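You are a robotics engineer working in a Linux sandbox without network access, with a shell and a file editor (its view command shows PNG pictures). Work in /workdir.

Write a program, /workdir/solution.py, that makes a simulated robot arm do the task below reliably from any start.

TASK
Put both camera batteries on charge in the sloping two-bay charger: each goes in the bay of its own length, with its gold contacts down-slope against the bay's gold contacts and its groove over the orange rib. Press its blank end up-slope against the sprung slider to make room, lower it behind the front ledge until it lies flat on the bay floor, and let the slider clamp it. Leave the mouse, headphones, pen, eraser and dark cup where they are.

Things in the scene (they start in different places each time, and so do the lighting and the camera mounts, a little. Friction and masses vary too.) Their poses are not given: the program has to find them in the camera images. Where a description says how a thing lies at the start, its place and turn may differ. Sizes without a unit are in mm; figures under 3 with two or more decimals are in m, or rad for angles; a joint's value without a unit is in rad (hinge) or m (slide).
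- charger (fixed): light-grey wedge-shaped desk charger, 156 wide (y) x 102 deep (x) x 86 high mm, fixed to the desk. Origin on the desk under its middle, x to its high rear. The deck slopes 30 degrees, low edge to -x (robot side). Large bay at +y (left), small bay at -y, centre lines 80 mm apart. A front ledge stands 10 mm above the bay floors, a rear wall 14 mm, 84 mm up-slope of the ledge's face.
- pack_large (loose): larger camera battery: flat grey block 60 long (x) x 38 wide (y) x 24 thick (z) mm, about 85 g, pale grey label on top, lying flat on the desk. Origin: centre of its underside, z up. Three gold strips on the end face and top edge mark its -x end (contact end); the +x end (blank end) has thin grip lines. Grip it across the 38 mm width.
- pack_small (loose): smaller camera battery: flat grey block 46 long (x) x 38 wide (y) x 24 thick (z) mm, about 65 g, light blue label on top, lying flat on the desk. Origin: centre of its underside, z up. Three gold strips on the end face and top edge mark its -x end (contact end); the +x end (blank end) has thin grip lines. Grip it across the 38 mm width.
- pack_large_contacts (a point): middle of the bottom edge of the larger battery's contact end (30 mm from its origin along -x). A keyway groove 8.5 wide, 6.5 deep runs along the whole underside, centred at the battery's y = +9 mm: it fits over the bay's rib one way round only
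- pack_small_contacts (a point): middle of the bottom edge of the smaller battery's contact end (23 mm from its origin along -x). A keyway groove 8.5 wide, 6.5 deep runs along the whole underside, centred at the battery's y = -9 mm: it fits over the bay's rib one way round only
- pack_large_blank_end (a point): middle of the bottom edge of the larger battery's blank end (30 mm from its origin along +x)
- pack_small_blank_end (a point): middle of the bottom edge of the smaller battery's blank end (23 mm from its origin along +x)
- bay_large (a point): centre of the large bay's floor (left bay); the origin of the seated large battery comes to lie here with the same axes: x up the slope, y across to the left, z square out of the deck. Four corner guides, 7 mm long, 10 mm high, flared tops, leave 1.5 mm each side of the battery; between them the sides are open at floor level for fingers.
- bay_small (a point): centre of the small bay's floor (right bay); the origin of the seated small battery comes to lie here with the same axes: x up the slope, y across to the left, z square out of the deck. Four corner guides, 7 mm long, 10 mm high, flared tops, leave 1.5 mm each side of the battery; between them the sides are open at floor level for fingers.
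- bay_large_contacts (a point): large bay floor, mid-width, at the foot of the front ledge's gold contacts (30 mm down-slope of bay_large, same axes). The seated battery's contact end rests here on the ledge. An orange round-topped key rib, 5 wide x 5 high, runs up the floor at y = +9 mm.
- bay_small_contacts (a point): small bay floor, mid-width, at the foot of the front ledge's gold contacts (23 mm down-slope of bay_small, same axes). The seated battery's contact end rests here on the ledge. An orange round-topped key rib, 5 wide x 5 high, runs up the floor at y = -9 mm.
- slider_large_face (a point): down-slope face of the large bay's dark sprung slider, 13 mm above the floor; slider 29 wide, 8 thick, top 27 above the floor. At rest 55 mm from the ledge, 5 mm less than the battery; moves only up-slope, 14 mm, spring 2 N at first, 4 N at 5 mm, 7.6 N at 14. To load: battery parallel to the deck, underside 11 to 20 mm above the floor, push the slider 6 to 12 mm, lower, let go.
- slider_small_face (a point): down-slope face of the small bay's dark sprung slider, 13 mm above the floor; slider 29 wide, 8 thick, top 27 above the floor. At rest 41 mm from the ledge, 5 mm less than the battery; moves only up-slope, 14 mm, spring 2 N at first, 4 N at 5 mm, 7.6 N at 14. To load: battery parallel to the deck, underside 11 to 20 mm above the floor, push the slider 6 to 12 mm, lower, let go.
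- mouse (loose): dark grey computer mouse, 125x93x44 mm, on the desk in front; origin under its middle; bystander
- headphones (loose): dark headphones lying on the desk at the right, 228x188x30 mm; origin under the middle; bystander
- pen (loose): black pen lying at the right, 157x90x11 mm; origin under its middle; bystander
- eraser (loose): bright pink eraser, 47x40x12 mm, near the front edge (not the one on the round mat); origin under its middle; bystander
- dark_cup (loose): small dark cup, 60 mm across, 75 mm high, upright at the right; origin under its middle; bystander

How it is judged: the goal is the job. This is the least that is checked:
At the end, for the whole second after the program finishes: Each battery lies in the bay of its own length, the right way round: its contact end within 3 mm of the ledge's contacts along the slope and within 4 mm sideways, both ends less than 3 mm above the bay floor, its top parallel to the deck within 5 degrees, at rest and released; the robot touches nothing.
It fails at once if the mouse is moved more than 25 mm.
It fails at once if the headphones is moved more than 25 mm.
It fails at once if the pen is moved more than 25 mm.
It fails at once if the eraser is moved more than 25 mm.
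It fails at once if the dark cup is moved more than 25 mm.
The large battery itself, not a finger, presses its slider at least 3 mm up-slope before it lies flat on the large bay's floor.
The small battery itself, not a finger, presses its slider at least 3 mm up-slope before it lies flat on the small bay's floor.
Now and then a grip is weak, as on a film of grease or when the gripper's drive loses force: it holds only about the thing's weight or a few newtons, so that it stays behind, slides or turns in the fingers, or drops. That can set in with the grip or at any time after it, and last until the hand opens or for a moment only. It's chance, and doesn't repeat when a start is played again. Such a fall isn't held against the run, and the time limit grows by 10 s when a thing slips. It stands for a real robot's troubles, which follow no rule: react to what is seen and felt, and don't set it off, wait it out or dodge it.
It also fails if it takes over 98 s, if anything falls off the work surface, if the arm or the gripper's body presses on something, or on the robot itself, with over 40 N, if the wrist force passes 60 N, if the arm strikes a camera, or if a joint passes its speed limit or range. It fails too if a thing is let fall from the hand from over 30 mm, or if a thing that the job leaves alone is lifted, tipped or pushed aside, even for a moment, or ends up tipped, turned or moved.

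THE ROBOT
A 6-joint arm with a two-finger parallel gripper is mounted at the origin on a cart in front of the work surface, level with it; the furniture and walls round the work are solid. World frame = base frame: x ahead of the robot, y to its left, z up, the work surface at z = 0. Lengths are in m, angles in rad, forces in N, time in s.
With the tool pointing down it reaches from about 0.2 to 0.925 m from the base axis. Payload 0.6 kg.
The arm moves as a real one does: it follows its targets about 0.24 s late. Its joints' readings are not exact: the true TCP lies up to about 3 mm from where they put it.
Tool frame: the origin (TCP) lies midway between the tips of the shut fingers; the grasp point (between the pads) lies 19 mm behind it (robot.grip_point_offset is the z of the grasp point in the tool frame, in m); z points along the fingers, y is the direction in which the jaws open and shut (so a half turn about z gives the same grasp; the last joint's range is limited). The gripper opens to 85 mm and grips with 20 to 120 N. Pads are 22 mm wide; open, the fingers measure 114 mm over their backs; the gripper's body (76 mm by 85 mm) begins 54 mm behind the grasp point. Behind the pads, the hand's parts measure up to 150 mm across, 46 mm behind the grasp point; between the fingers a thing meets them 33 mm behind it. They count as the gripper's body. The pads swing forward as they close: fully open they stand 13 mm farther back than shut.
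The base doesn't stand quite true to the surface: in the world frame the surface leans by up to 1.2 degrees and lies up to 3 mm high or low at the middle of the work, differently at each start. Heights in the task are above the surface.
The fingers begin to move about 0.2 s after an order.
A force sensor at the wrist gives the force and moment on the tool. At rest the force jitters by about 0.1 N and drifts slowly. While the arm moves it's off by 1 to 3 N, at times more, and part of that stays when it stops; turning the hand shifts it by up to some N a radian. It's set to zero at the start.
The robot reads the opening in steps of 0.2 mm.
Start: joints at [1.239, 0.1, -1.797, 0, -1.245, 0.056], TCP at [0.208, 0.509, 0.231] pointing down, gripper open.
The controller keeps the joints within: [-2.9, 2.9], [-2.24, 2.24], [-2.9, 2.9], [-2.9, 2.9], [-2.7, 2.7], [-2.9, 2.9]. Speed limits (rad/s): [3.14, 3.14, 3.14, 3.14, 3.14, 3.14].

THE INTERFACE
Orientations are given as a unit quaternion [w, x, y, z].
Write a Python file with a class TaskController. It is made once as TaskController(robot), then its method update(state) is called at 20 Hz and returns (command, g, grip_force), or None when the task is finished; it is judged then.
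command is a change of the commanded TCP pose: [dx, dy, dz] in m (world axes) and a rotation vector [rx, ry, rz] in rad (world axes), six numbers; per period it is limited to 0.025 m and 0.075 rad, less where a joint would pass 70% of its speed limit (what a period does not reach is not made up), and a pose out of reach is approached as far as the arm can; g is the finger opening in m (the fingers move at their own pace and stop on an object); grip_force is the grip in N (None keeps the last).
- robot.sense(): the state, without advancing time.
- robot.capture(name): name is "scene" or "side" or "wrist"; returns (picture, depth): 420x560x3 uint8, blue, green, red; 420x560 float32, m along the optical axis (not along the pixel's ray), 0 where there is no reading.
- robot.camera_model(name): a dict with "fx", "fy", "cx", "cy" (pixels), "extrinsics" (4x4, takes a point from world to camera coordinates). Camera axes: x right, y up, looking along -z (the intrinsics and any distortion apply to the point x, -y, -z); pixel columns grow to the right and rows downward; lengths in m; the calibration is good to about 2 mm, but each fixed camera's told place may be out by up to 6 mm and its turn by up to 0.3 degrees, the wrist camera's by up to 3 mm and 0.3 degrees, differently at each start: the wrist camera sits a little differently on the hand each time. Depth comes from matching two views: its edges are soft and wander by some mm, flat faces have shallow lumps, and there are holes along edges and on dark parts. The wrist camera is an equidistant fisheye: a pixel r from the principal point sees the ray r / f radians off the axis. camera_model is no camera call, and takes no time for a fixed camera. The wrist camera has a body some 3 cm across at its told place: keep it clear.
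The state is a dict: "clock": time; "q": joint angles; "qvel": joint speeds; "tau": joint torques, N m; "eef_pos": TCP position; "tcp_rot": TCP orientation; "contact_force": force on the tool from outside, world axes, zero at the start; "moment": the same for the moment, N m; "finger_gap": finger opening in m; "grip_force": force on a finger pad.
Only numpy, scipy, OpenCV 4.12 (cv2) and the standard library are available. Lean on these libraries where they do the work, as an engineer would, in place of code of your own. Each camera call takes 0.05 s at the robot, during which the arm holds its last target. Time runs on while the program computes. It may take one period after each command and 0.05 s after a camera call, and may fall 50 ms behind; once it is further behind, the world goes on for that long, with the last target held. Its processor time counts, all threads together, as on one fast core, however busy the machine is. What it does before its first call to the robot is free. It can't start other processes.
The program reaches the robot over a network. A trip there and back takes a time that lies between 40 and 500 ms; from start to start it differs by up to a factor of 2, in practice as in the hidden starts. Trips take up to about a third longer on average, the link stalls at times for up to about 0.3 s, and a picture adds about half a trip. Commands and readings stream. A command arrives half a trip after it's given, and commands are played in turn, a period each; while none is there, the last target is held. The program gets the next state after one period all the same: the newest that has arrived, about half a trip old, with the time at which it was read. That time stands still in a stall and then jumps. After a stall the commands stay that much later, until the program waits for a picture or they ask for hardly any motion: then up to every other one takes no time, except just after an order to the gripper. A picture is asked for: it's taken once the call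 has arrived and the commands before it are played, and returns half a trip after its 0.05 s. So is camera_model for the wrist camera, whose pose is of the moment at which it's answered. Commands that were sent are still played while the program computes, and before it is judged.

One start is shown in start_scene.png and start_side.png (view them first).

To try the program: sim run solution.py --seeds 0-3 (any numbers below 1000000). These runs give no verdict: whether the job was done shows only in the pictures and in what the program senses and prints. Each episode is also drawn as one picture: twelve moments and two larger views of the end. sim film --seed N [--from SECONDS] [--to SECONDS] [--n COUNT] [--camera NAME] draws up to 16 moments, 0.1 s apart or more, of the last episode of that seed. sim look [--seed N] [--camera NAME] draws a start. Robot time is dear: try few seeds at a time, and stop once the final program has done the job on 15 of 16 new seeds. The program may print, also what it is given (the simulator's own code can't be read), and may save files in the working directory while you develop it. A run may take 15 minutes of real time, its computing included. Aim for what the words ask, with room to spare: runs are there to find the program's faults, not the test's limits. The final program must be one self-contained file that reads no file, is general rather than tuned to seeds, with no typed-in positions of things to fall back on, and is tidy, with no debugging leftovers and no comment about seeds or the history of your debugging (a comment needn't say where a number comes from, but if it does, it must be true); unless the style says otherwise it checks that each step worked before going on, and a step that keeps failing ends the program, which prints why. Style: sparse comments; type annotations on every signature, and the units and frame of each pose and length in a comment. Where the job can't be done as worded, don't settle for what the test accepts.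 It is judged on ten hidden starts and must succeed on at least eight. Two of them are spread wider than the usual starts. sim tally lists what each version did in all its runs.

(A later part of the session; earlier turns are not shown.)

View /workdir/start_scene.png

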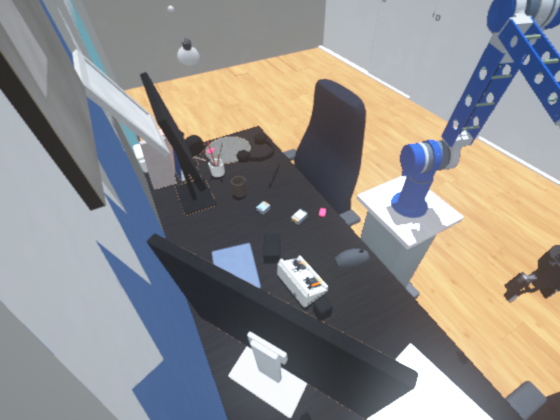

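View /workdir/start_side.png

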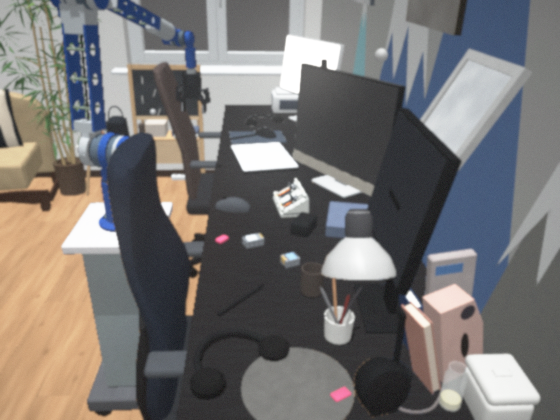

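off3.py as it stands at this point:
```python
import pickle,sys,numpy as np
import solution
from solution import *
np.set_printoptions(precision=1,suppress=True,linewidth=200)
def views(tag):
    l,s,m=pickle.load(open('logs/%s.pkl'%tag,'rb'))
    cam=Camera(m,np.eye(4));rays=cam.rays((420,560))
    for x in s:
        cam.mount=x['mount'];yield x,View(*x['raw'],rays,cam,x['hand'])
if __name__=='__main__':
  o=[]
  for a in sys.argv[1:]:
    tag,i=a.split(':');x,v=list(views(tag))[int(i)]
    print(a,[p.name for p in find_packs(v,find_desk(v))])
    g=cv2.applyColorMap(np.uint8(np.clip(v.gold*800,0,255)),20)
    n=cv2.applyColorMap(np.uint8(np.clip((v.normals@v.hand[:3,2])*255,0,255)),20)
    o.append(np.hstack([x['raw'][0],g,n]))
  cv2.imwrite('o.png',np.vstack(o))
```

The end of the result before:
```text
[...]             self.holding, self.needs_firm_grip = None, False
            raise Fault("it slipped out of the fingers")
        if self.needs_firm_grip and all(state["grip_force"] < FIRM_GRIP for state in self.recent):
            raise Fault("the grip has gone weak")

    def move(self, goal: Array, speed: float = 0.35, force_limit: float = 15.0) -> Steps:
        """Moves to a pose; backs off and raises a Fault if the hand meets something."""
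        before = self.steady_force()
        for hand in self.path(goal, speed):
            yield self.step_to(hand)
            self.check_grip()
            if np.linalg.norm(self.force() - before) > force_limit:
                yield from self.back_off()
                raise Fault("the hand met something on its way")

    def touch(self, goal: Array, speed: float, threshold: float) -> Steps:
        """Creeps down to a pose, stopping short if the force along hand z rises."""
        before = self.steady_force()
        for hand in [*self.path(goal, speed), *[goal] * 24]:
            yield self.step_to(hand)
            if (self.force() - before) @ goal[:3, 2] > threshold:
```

```bash
cd /workdir; python3 - <<'E'
from off3 import *
x,v=list(views('5542'))[8];desk=find_desk(v);at=find_packs(v,desk,{})[SMALL];print(x['t'])
ob=without_pack(v.obstacles(desk),SMALL,at);g=plan_grasp(SMALL,at,ob);print(g.clearance,g.opening,g.for_loading)
raw=v.points[v.valid&(v.height_over(desk)>.005)&(v.height_over(v.hand)<0)]
ims=[]
for P in (raw,ob):
    Q=local(at,P)*1e3;im=np.zeros((420,560,3),np.uint8)
    for q in Q[np.argsort(Q[:,2])]: cv2.circle(im,(int(280-q[1]*2),int(210-q[0]*2)),1,cv2.applyColorMap(np.uint8([[min(255,q[2]*3)]]),20)[0,0].tolist(),-1)
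    ims.append(im)
    k=(Q[:,2]>60)&(np.hypot(Q[:,0],Q[:,1])<130);print(np.sort(np.hypot(Q[k,0],Q[k,1]))[:30:5],Q[k,2].max())
cv2.imwrite('o.png',np.hstack([x['raw'][0]]+ims))
E
```

View /workdir/o.png

```text
29.5583
0.007040344691481362 0.047000000000000014 True
[52.2 56.9 60.  61.3 65.1 66.3] 114.93233742963744
[66.6 67.3 67.7 67.9 68.5 68.7] 75.97724900404724
```

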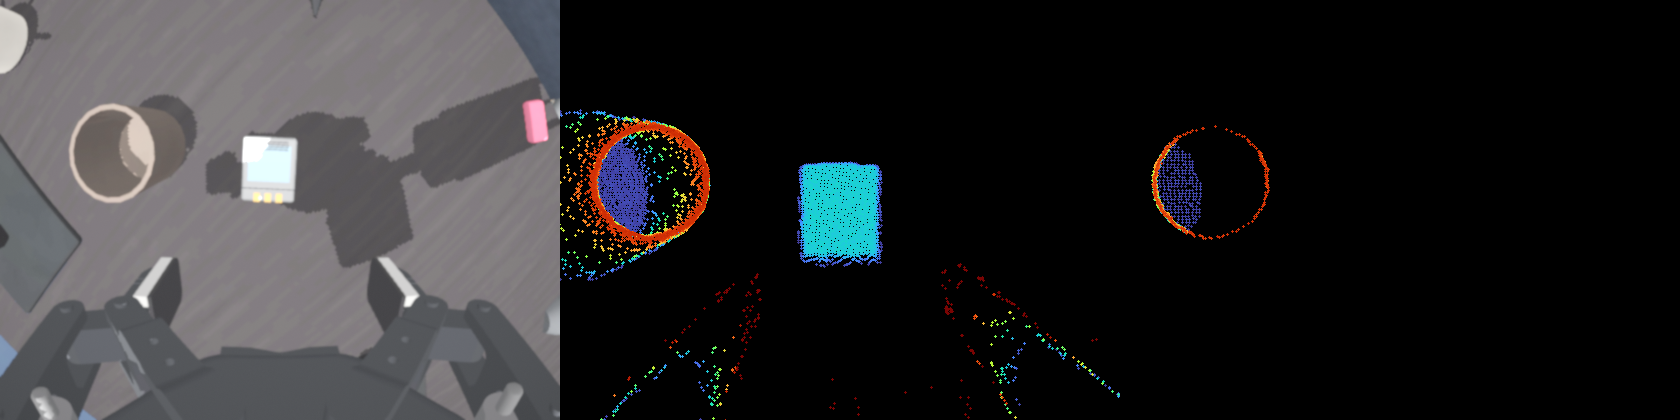

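```bash
cd /workdir; python3 mkdev.py; cp dev.py dev_a.py; cat >> dev_a.py <<'E'
_go=grasp_options;_n=[0]
def grasp_options(pack,at):
    g=_go(pack,at)
    if _n[0]==0: _n[0]=1;return [x for x in g if x.width>.04]
    return g
E
cp dev.py dev_b.py; cat >> dev_b.py <<'E'
_is=is_seated;_n=[0]
def is_seated(pack,at,deck):
    r=_is(pack,at,deck)
    if r and pack is SMALL and _n[0]<2: _n[0]+=1;return False
    return r
E
sim run dev.py --seeds 3; sim run dev_a.py --seeds 19; sim run dev_b.py --seeds 17
```

```text
seed 3: ran (64.83 s, 1.12 s of it while the program computed)
  peaks (forces smoothed over 0.04 s; joint_speed as a share of its limit): {'wrist_N': 12.16, 'joint_speed': 0.63}
  printed:
    tag 7850
      5.7 s:    deck [0.562 0.293 0.027] [  2.1 -31.    0.9]
      8.9 s:    pick lean 0.0 at [ 0.527 -0.395  0.004] yaw 111 clear 44.7 open 54 load True
     13.2 s:    held [-1.9  0.  10. ] pitch 0.1  
     18.6 s:    held [-1.9  0.   9.9] pitch 0.1  [[-12.9, 0.0, 28.1], [-12.9, 0.0, 28.1]]
     21.4 s:    held [-1.8  0.   9.9] pitch 0.2  [[3.4, -0.2, 15.9], [3.4, -0.2, 15.7]]
     24.3 s:    held [-1.8  0.   9.9] pitch 0.1  [[2.9, 0.9, 2.6], [2.9, 0.9, 2.8]]
     28.5 s: the large battery is seated
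     28.5 s:    | large [0.2 0.1 0.2] [ 0.7 -0.1 -0.2]
     31.3 s: moving the small battery to grip it anew
     31.3 s:    pick lean 0.0 at [0.528 0.017 0.007] yaw 14 clear 52.1 open 54 load False
     38.5 s:    held [-1.3  0.  10. ] pitch 0.2  
     44.7 s:    pick lean 0.0 at [0.522 0.043 0.007] yaw -126 clear 63.7 open 54 load True
     49.0 s:    held [-2.4  0.  10. ] pitch 0.0  
     53.4 s:    held [-2.5  0.  10. ] pitch -0.0  [[-12.8, 0.0, 28.1], [-12.8, 0.0, 28.1]]
     56.1 s:    held [-2.4  0.  10. ] pitch 0.2  [[3.5, -0.2, 15.9], [3.5, -0.2, 15.7]]
     59.0 s:    held [-2.4  0.  10. ] pitch -0.3  [[1.8, 0.3, 1.9], [1.8, 0.3, 2.3]]
     63.3 s: the small battery is seated
     63.3 s:    | small [ 0.1 -0.   0.4] [ 1.2 -0.5 -0.3] | large [-0.3 -0.1  0.2] [ 0.6 -0.  -0.4]
     63.3 s: both batteries are seated
seed 3 drawn, picture: /workdir/pics/film_41_3.png
1 run
seed 19: ran (61.9 s, 0.96 s of it while the program computed)
  peaks (forces smoothed over 0.04 s; joint_speed as a share of its limit): {'wrist_N': 11.94, 'joint_speed': 0.62}
  printed:
    tag 5329
      2.9 s:    deck [0.57  0.214 0.031] [-13.2 -30.5   1.2]
      6.1 s: moving the large battery to grip it anew
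      6.1 s:    pick lean 0.0 at [ 0.55  -0.179  0.009] yaw -13 clear 22.5 open 76 load False
     10.9 s:    WEAK 17.7 ['pick', 'pick']
     14.4 s:    held [-0.  -0.2 13.7] pitch -0.5  
     19.6 s:    pick lean 0.0 at [ 0.569 -0.203  0.009] yaw -61 clear 48.6 open 54 load True
     23.9 s:    held [-2.6  0.   9.9] pitch -0.2  
     28.0 s:    held [ 0.6  0.  13.4] pitch 4.7  [[-17.2, 0.1, 27.3], [-17.4, 0.1, 22.2]]
     30.6 s:    held [ 0.6  0.  13.4] pitch 4.9  [[3.5, -0.2, 15.9], [3.5, -0.2, 15.7]]
     33.6 s:    held [ 0.6  0.  13.4] pitch 4.7  [[2.1, 0.6, 2.3], [2.1, 0.6, 2.6]]
     37.7 s: the large battery is seated
     37.7 s:    | large [ 0.1 -0.5  0.4] [ 0.1 -0.3  0.3]
     41.6 s:    pick lean 0.0 at [ 0.459 -0.238  0.008] yaw 101 clear 99.7 open 54 load True
     45.8 s:    held [-1.   0.  10.1] pitch 0.0  
     50.5 s:    held [-0.8  0.  10.1] pitch 0.1  [[-13.2, -0.1, 28.1], [-13.2, -0.1, 28.1]]
     53.2 s:    held [-0.8  0.  10.1] pitch 0.3  [[3.7, -0.2, 16.0], [3.7, -0.2, 15.8]]
     56.3 s:    held [-0.7  0.  10.1] pitch -0.4  [[1.7, -0.2, 1.8], [1.7, -0.2, 2.3]]
     60.4 s: the small battery is seated
     60.4 s:    | large [ 0.1 -0.7  0.3] [-0.  -0.5  0.1] | small [0.1 0.3 0.2] [ 1.1 -0.3  0.1]
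     60.4 s: both batteries are seated
seed 19 drawn, picture: /workdir/pics/film_42_19.png
1 run
seed 17: ran (66.65 s, 1.27 s of it while the program computed)
  peaks (forces smoothed over 0.04 s; joint_speed as a share of its limit): {'wrist_N': 14.43, 'joint_speed': 0.46}
  printed:
    tag 5542
      5.3 s:    deck [0.558 0.232 0.033] [ -4.4 -30.    1.3]
      8.7 s:    pick lean 0.0 at [ 0.461 -0.109  0.009] yaw -143 clear 80.8 open 54 load True
     12.7 s:    held [-3.5  0.  10. ] pitch 0.1  
     17.1 s:    held [-2.2  0.  10. ] pitch 0.1  [[-14.3, 0.1, 28.1], [-14.3, 0.1, 28.2]]
     19.7 s:    held [-2.2  0.  10. ] pitch 0.2  [[3.5, -0.3, 15.8], [3.5, -0.3, 15.7]]
     22.4 s:    held [-2.1  0.  10. ] pitch -0.2  [[1.8, 0.3, 2.0], [1.8, 0.3, 2.4]]
     26.2 s: the large battery is seated
     26.2 s:    | large [0.4 0.  0.4] [ 0.1 -0.2 -0.2]
     29.6 s:    pick lean 0.0 at [ 0.551 -0.322  0.006] yaw -139 clear 8.1 open 47 load True
     33.5 s:    held [-2.6  0.   9.9] pitch 0.1  
     37.8 s:    held [-1.5  0.   9.8] pitch 0.1  [[-14.1, -0.2, 28.2], [-14.1, -0.2, 28.2]]
     40.2 s:    held [-1.6  0.   9.8] pitch 0.1  [[3.5, -0.6, 15.9], [3.5, -0.6, 15.8]]
     43.0 s:    held [-1.5  0.   9.8] pitch -0.4  [[1.7, -0.1, 1.9], [1.7, -0.1, 2.3]]
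     46.7 s:    | large [-0.   0.   0.5] [-0.1 -0.2  0. ] | small [ 0.  -0.4  0.2] [-0.1 -0.1  0. ]
     46.7 s: small battery: it does not lie seated in its bay
     49.4 s:    pick lean 0.0 at [0.567 0.19  0.055] yaw -5 clear 6.3 open 47 load True
     53.8 s:    held [-4.4  0.  15.2] pitch 0.5  [[-0.4, 0.4, 11.0], [-0.4, 0.1, 11.0]]
     56.1 s:    held [-4.4  0.  15.2] pitch 0.3  [[-12.7, -0.0, 28.0], [-12.7, -0.1, 28.1]]
     58.6 s:    held [-4.4  0.  15.2] pitch 0.6  [[3.5, -0.4, 15.8], [3.5, -0.4, 15.5]]
     61.4 s:    held [-4.2  0.  15.2] pitch 0.4  [[1.9, 0.5, 2.0], [1.9, 0.5, 2.3]]
     65.2 s: the small battery is seated
     65.2 s:    | large [0.1 0.  0.2] [ 0.1 -0.2 -0.2] | small [ 0.3 -0.6  0.5] [ 0.1 -0.2 -0.3]
     65.2 s: both batteries are seated
seed 17 drawn, picture: /workdir/pics/film_43_17.png
1 run
```

```bash
cd /workdir; sim run solution.py --seeds 100-107
```

```text
seed 100: ran (50.01 s, 0.84 s of it while the program computed)
  peaks (forces smoothed over 0.04 s; joint_speed as a share of its limit): {'wrist_N': 11.56, 'joint_speed': 0.6}
  printed:
     26.2 s: the large battery is seated
     48.5 s: the small battery is seated
     48.5 s: both batteries are seated
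seed 101: ran (51.39 s, 0.86 s of it while the program computed)
  peaks (forces smoothed over 0.04 s; joint_speed as a share of its limit): {'wrist_N': 14.05, 'joint_speed': 0.41}
  printed:
     28.4 s: the large battery is seated
     49.9 s: the small battery is seated
     49.9 s: both batteries are seated
seed 102: ran (46.81 s, 0.76 s of it while the program computed)
  peaks (forces smoothed over 0.04 s; joint_speed as a share of its limit): {'wrist_N': 25.12, 'joint_speed': 0.3}
  printed:
     24.6 s: the large battery is seated
     45.3 s: the small battery is seated
     45.3 s: both batteries are seated
seed 103: ran (76.73 s, 1.17 s of it while the program computed)
  peaks (forces smoothed over 0.04 s; joint_speed as a share of its limit): {'wrist_N': 12.61, 'joint_speed': 0.55}
  printed:
      8.1 s: moving the large battery to grip it anew
     40.1 s: the large battery is seated
     43.3 s: moving the small battery to grip it anew
     75.3 s: the small battery is seated
     75.3 s: both batteries are seated
seed 104: ran (65.24 s, 0.81 s of it while the program computed)
  peaks (forces smoothed over 0.04 s; joint_speed as a share of its limit): {'wrist_N': 12.33, 'joint_speed': 0.61}
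  printed:
     24.6 s: the large battery is seated
     36.5 s: small battery: the grip has gone weak
     63.8 s: the small battery is seated
     63.8 s: both batteries are seated
seed 105: ran (65.33 s, 0.99 s of it while the program computed)
  peaks (forces smoothed over 0.04 s; joint_speed as a share of its limit): {'wrist_N': 10.75, 'joint_speed': 0.6}
  printed:
      8.3 s: moving the large battery to grip it anew
     41.7 s: the large battery is seated
     63.9 s: the small battery is seated
     63.9 s: both batteries are seated
seed 106: ran (46.69 s, 0.83 s of it while the program computed)
  peaks (forces smoothed over 0.04 s; joint_speed as a share of its limit): {'wrist_N': 11.4, 'joint_speed': 0.48}
  printed:
     24.3 s: the large battery is seated
     45.3 s: the small battery is seated
     45.3 s: both batteries are seated
seed 107: ran (47.58 s, 0.78 s of it while the program computed)
  peaks (forces smoothed over 0.04 s; joint_speed as a share of its limit): {'wrist_N': 14.96, 'joint_speed': 0.45}
  printed:
     24.7 s: the large battery is seated
     46.2 s: the small battery is seated
     46.2 s: both batteries are seated
seed 100 drawn, picture: /workdir/pics/film_51_100.png
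seed 101 drawn, picture: /workdir/pics/film_51_101.png
seed 102 drawn, picture: /workdir/pics/film_51_102.png
seed 103 drawn, picture: /workdir/pics/film_51_103.png
seed 104 drawn, picture: /workdir/pics/film_51_104.png
seed 105 drawn, picture: /workdir/pics/film_51_105.png
seed 106 drawn, picture: /workdir/pics/film_51_106.png
seed 107 drawn, picture: /workdir/pics/film_51_107.png
8 run
```

```bash
cd /workdir; sim run solution.py --seeds 108-115; python3 - <<'E'
import cv2,glob,numpy as np
F=[sorted(glob.glob('pics/film_*_%d.png'%s))[-1] for s in range(100,116)]
I=[cv2.imread(f) for f in F]
w=[cv2.putText(cv2.resize(i[760:960,170:470],(420,280)),str(100+k),(5,20),0,.7,(0,255,255),2) for k,i in enumerate(I)]
cv2.imwrite('o.png',np.vstack([np.hstack(w[i:i+4]) for i in range(0,16,4)]))
w=[cv2.putText(cv2.resize(i[840:1125,780:1100],(420,374)),str(100+k),(5,20),0,.7,(0,255,255),2) for k,i in enumerate(I)]
cv2.imwrite('w.png',np.vstack([np.hstack(w[i:i+4]) for i in range(0,16,4)]))
E
```

View /workdir/o.png

View /workdir/w.png

```text
seed 108: ran (52.25 s, 0.82 s of it while the program computed)
  peaks (forces smoothed over 0.04 s; joint_speed as a share of its limit): {'wrist_N': 9.92, 'joint_speed': 0.41}
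  printed:
     28.5 s: the large battery is seated
     50.8 s: the small battery is seated
     50.8 s: both batteries are seated
seed 109: ran (52.18 s, 0.85 s of it while the program computed)
  peaks (forces smoothed over 0.04 s; joint_speed as a share of its limit): {'wrist_N': 13.09, 'joint_speed': 0.55}
  printed:
     22.5 s: the large battery is seated
     29.7 s: small battery: the grip has gone weak
     50.7 s: the small battery is seated
     50.7 s: both batteries are seated
seed 110: ran (49.2 s, 0.82 s of it while the program computed)
  peaks (forces smoothed over 0.04 s; joint_speed as a share of its limit): {'wrist_N': 13.57, 'joint_speed': 0.59}
  printed:
     26.2 s: the large battery is seated
     47.7 s: the small battery is seated
     47.7 s: both batteries are seated
seed 111: ran (48.47 s, 0.78 s of it while the program computed)
  peaks (forces smoothed over 0.04 s; joint_speed as a share of its limit): {'wrist_N': 14.5, 'joint_speed': 0.58}
  printed:
     25.5 s: the large battery is seated
     47.0 s: the small battery is seated
     47.0 s: both batteries are seated
seed 112: ran (48.5 s, 0.74 s of it while the program computed)
  peaks (forces smoothed over 0.04 s; joint_speed as a share of its limit): {'wrist_N': 11.64, 'joint_speed': 0.44}
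  printed:
     25.6 s: the large battery is seated
     47.1 s: the small battery is seated
     47.1 s: both batteries are seated
seed 113: ran (58.9 s, 0.89 s of it while the program computed)
  peaks (forces smoothed over 0.04 s; joint_speed as a share of its limit): {'wrist_N': 7.17, 'joint_speed': 0.29}
  printed:
     12.5 s: large battery: the grip has gone weak
     36.2 s: the large battery is seated
     57.4 s: the small battery is seated
     57.4 s: both batteries are seated
seed 114: ran (50.51 s, 0.78 s of it while the program computed)
  peaks (forces smoothed over 0.04 s; joint_speed as a share of its limit): {'wrist_N': 13.04, 'joint_speed': 0.55}
  printed:
     26.4 s: the large battery is seated
     49.0 s: the small battery is seated
     49.0 s: both batteries are seated
seed 115: ran (46.17 s, 0.78 s of it while the program computed)
  peaks (forces smoothed over 0.04 s; joint_speed as a share of its limit): {'wrist_N': 18.35, 'joint_speed': 0.38}
  printed:
     25.6 s: the large battery is seated
     44.7 s: the small battery is seated
     44.7 s: both batteries are seated
seed 108 drawn, picture: /workdir/pics/film_59_108.png
seed 109 drawn, picture: /workdir/pics/film_59_109.png
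seed 110 drawn, picture: /workdir/pics/film_59_110.png
seed 111 drawn, picture: /workdir/pics/film_59_111.png
seed 112 drawn, picture: /workdir/pics/film_59_112.png
seed 113 drawn, picture: /workdir/pics/film_59_113.png
seed 114 drawn, picture: /workdir/pics/film_59_114.png
seed 115 drawn, picture: /workdir/pics/film_59_115.png
8 run
```

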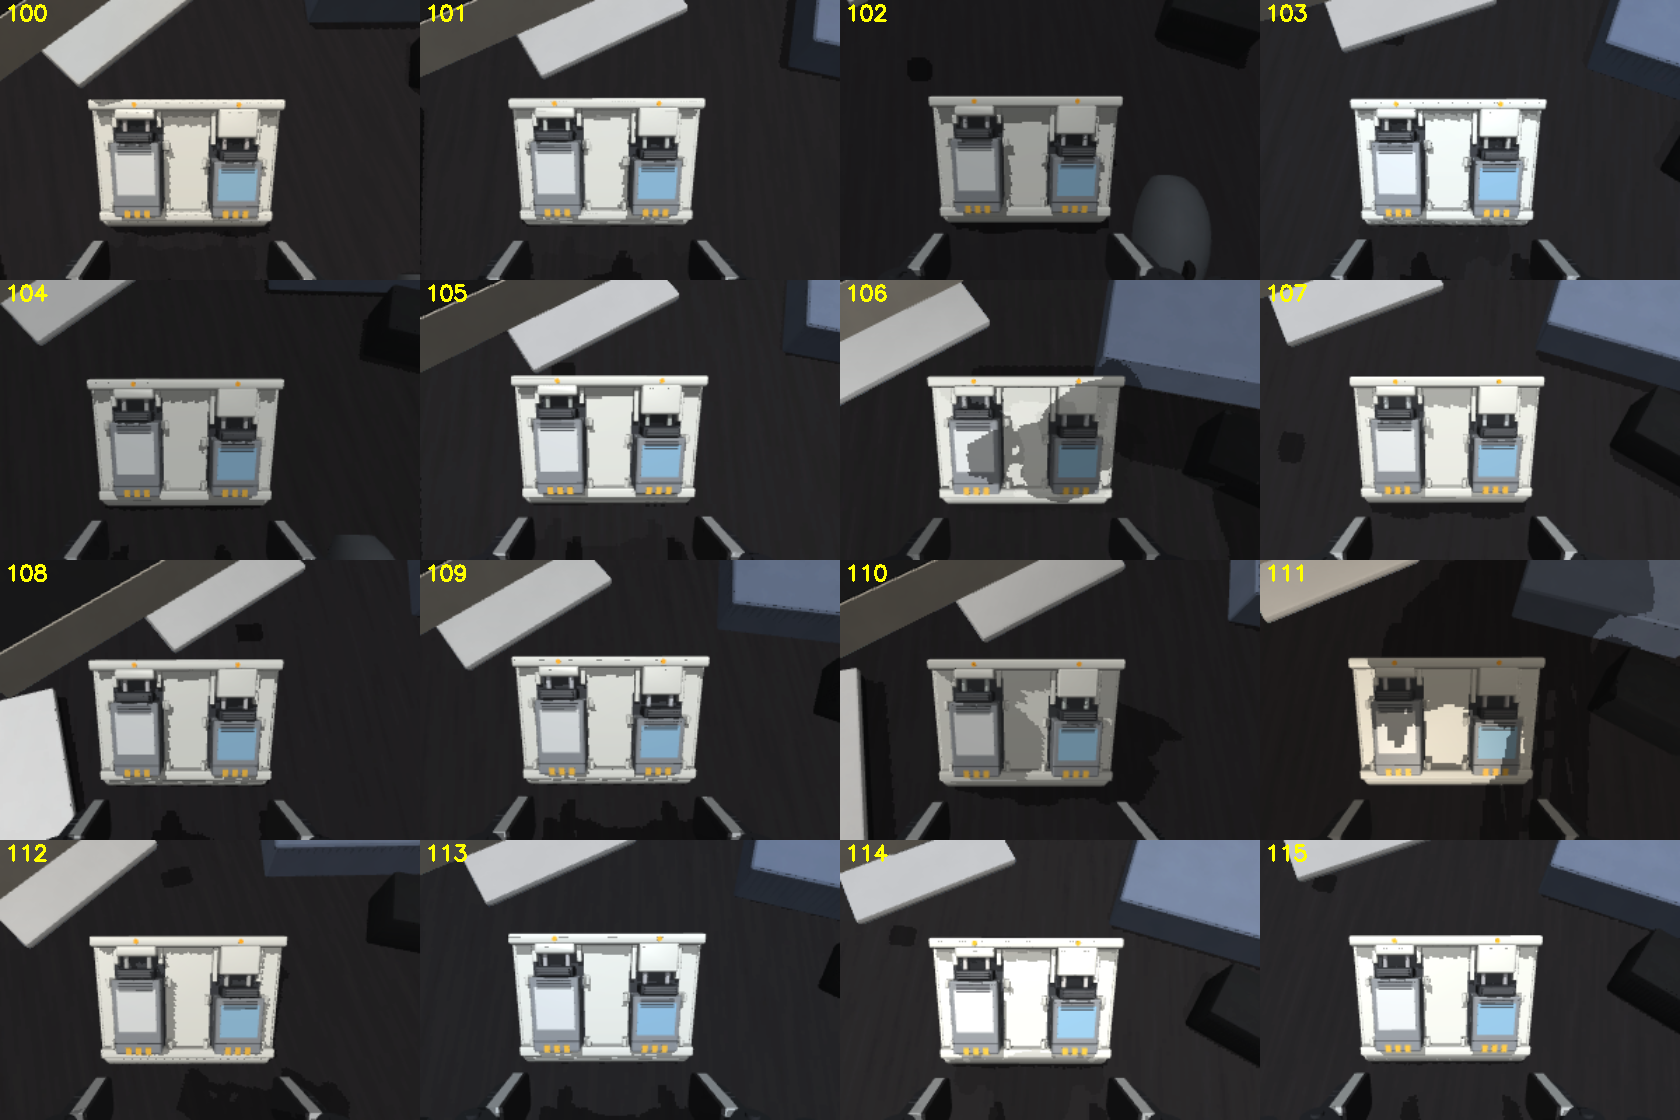

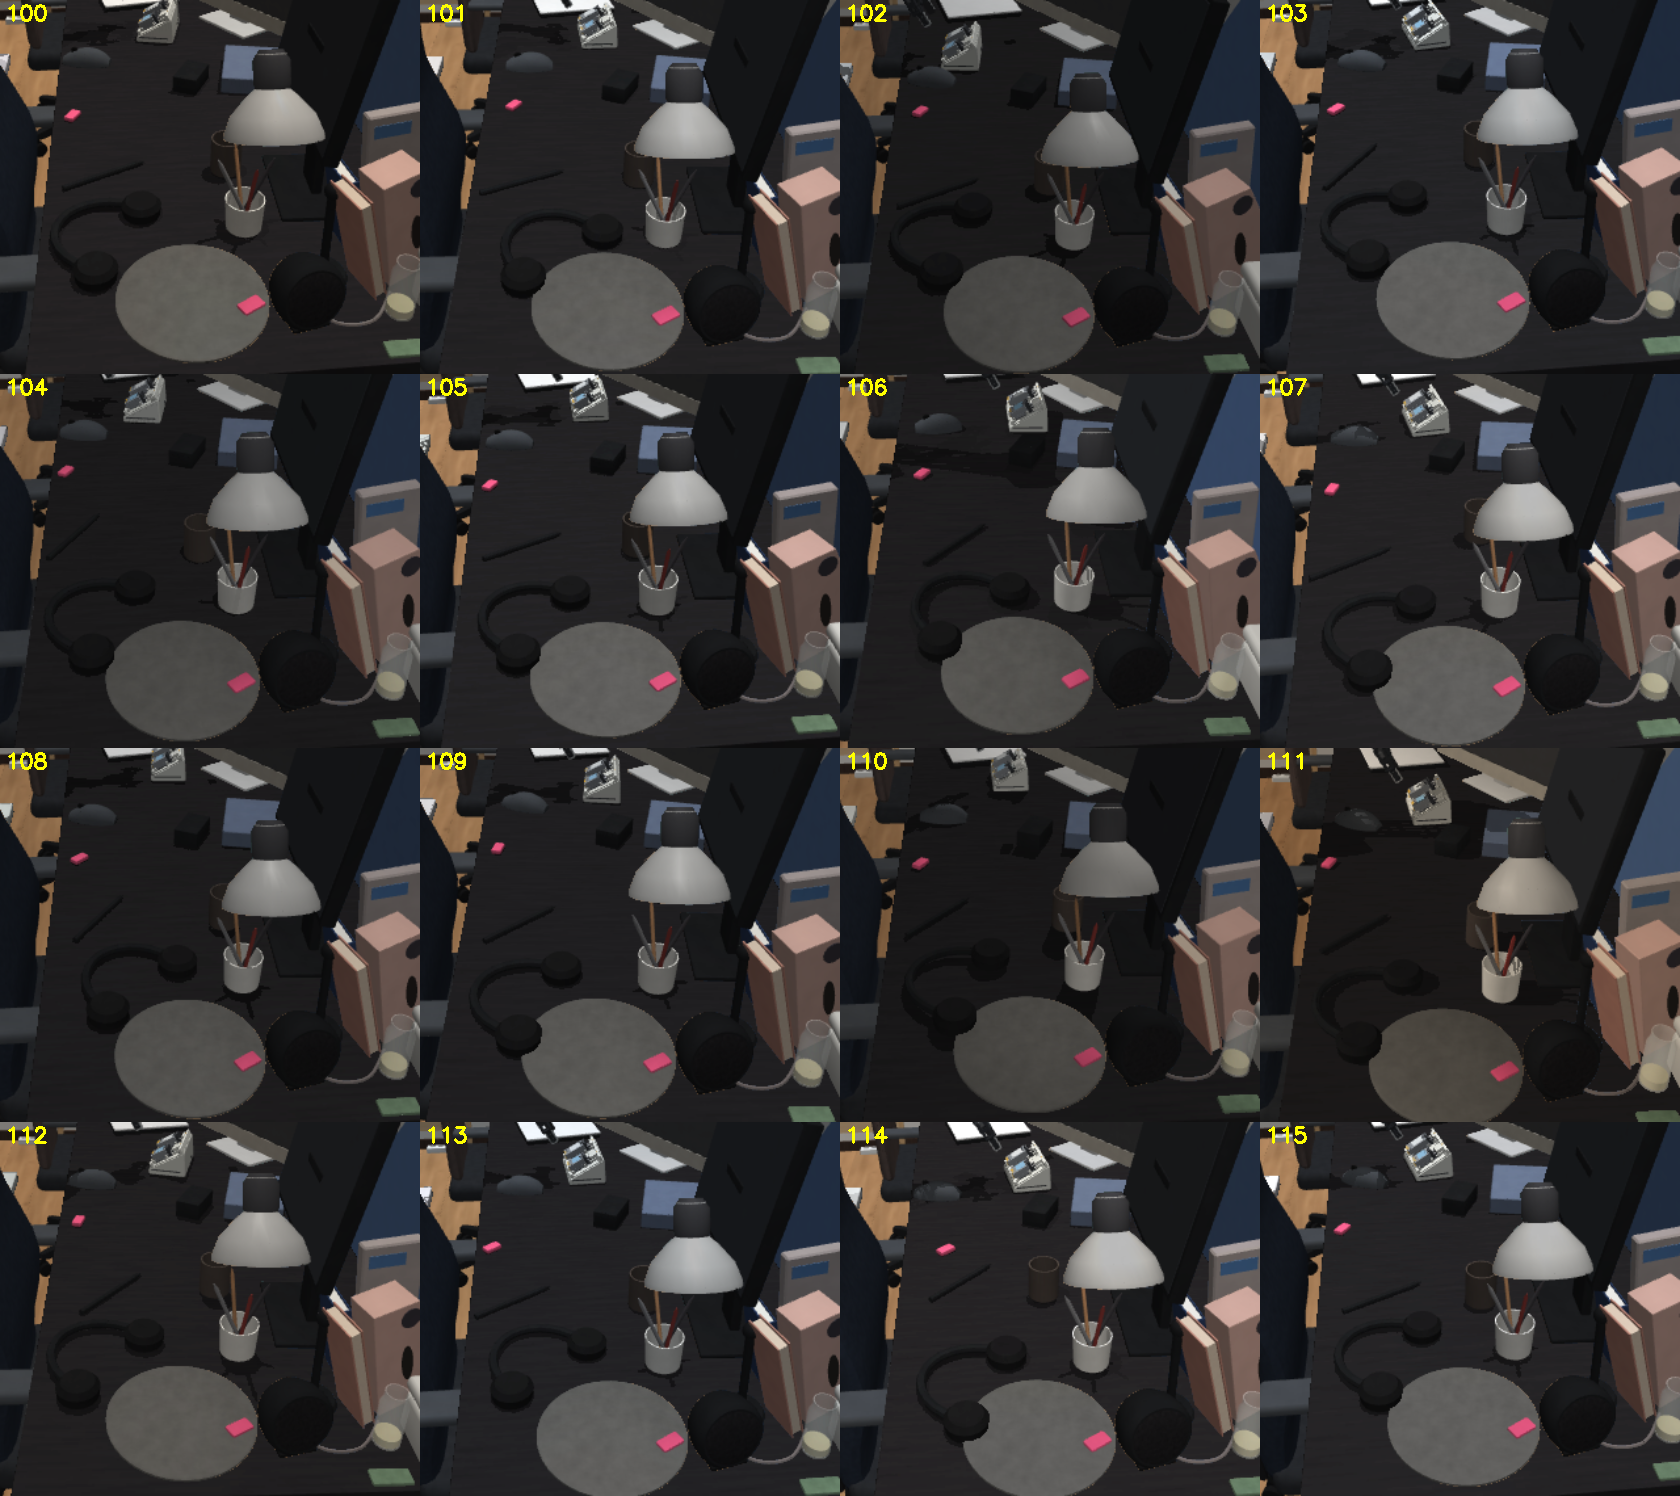

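```bash
cd /workdir; sim tally | tail -40; mkdir -p scratch; for f in *.py *.pkl o.png s.png w.png logs; do [ "$f" != solution.py ] && mv $f scratch/; done; rm -rf __pycache__; grep -n -i "seed\|open(\|print" solution.py; wc -l solution.py; ls
```

```text
versions 1-7: 24 runs
version 8, dev_a.py: 1 runs, on seeds 6; peak wrist force 15 N, highest fall 0 mm, largest shift of a thing to be left alone 0 mm
version 9, dev_b.py: 1 runs, on seeds 9; peak wrist force 12 N, highest fall 12 mm, largest shift of a thing to be left alone 0 mm
version 10, dev_c.py: 1 runs, on seeds 10; peak wrist force 12 N, highest fall 18 mm, largest shift of a thing to be left alone 0 mm
version 11, dev_a.py: 2 runs, on seeds 6,11; peak wrist force 12 N, highest fall 7 mm, largest shift of a thing to be left alone 0 mm
version 12, dev_c.py: 2 runs, on seeds 10,13; peak wrist force 13 N, highest fall 45 mm, largest shift of a thing to be left alone 0 mm
version 13, dev_a.py: 1 runs, on seeds 11; peak wrist force 14 N, highest fall 6 mm, largest shift of a thing to be left alone 0 mm
version 14, dev_c.py: 2 runs, on seeds 14-15; peak wrist force 14 N, highest fall 14 mm, largest shift of a thing to be left alone 0 mm
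version 15, dev.py: 6 runs, on seeds 14,16-20; peak wrist force 17 N, highest fall 55 mm, largest shift of a thing to be left alone 0 mm
version 16, dev.py: 1 runs, on seeds 3; peak wrist force 12 N, highest fall 1 mm, largest shift of a thing to be left alone 0 mm
version 17, dev_a.py: 1 runs, on seeds 19; peak wrist force 12 N, highest fall 0 mm, largest shift of a thing to be left alone 0 mm
version 18, dev_b.py: 1 runs, on seeds 17; peak wrist force 14 N, highest fall 0 mm, largest shift of a thing to be left alone 0 mm
version 19, solution.py as it stands: 16 runs, on seeds 100-115; peak wrist force 25 N, highest fall 1 mm, largest shift of a thing to be left alone 0 mm
648:    def open(self, gap: float) -> Steps:
683:        print(f"{self.arm.state['clock']:5.1f} s: {message}")
869:            yield from self.arm.open(min(self.arm.state["finger_gap"] + 0.012, FULL_OPEN))
891:        yield from self.arm.open(PACK_WIDTH + 0.012)
925 solution.py
pics
scratch
solution.py
start_scene.png
start_side.png
```

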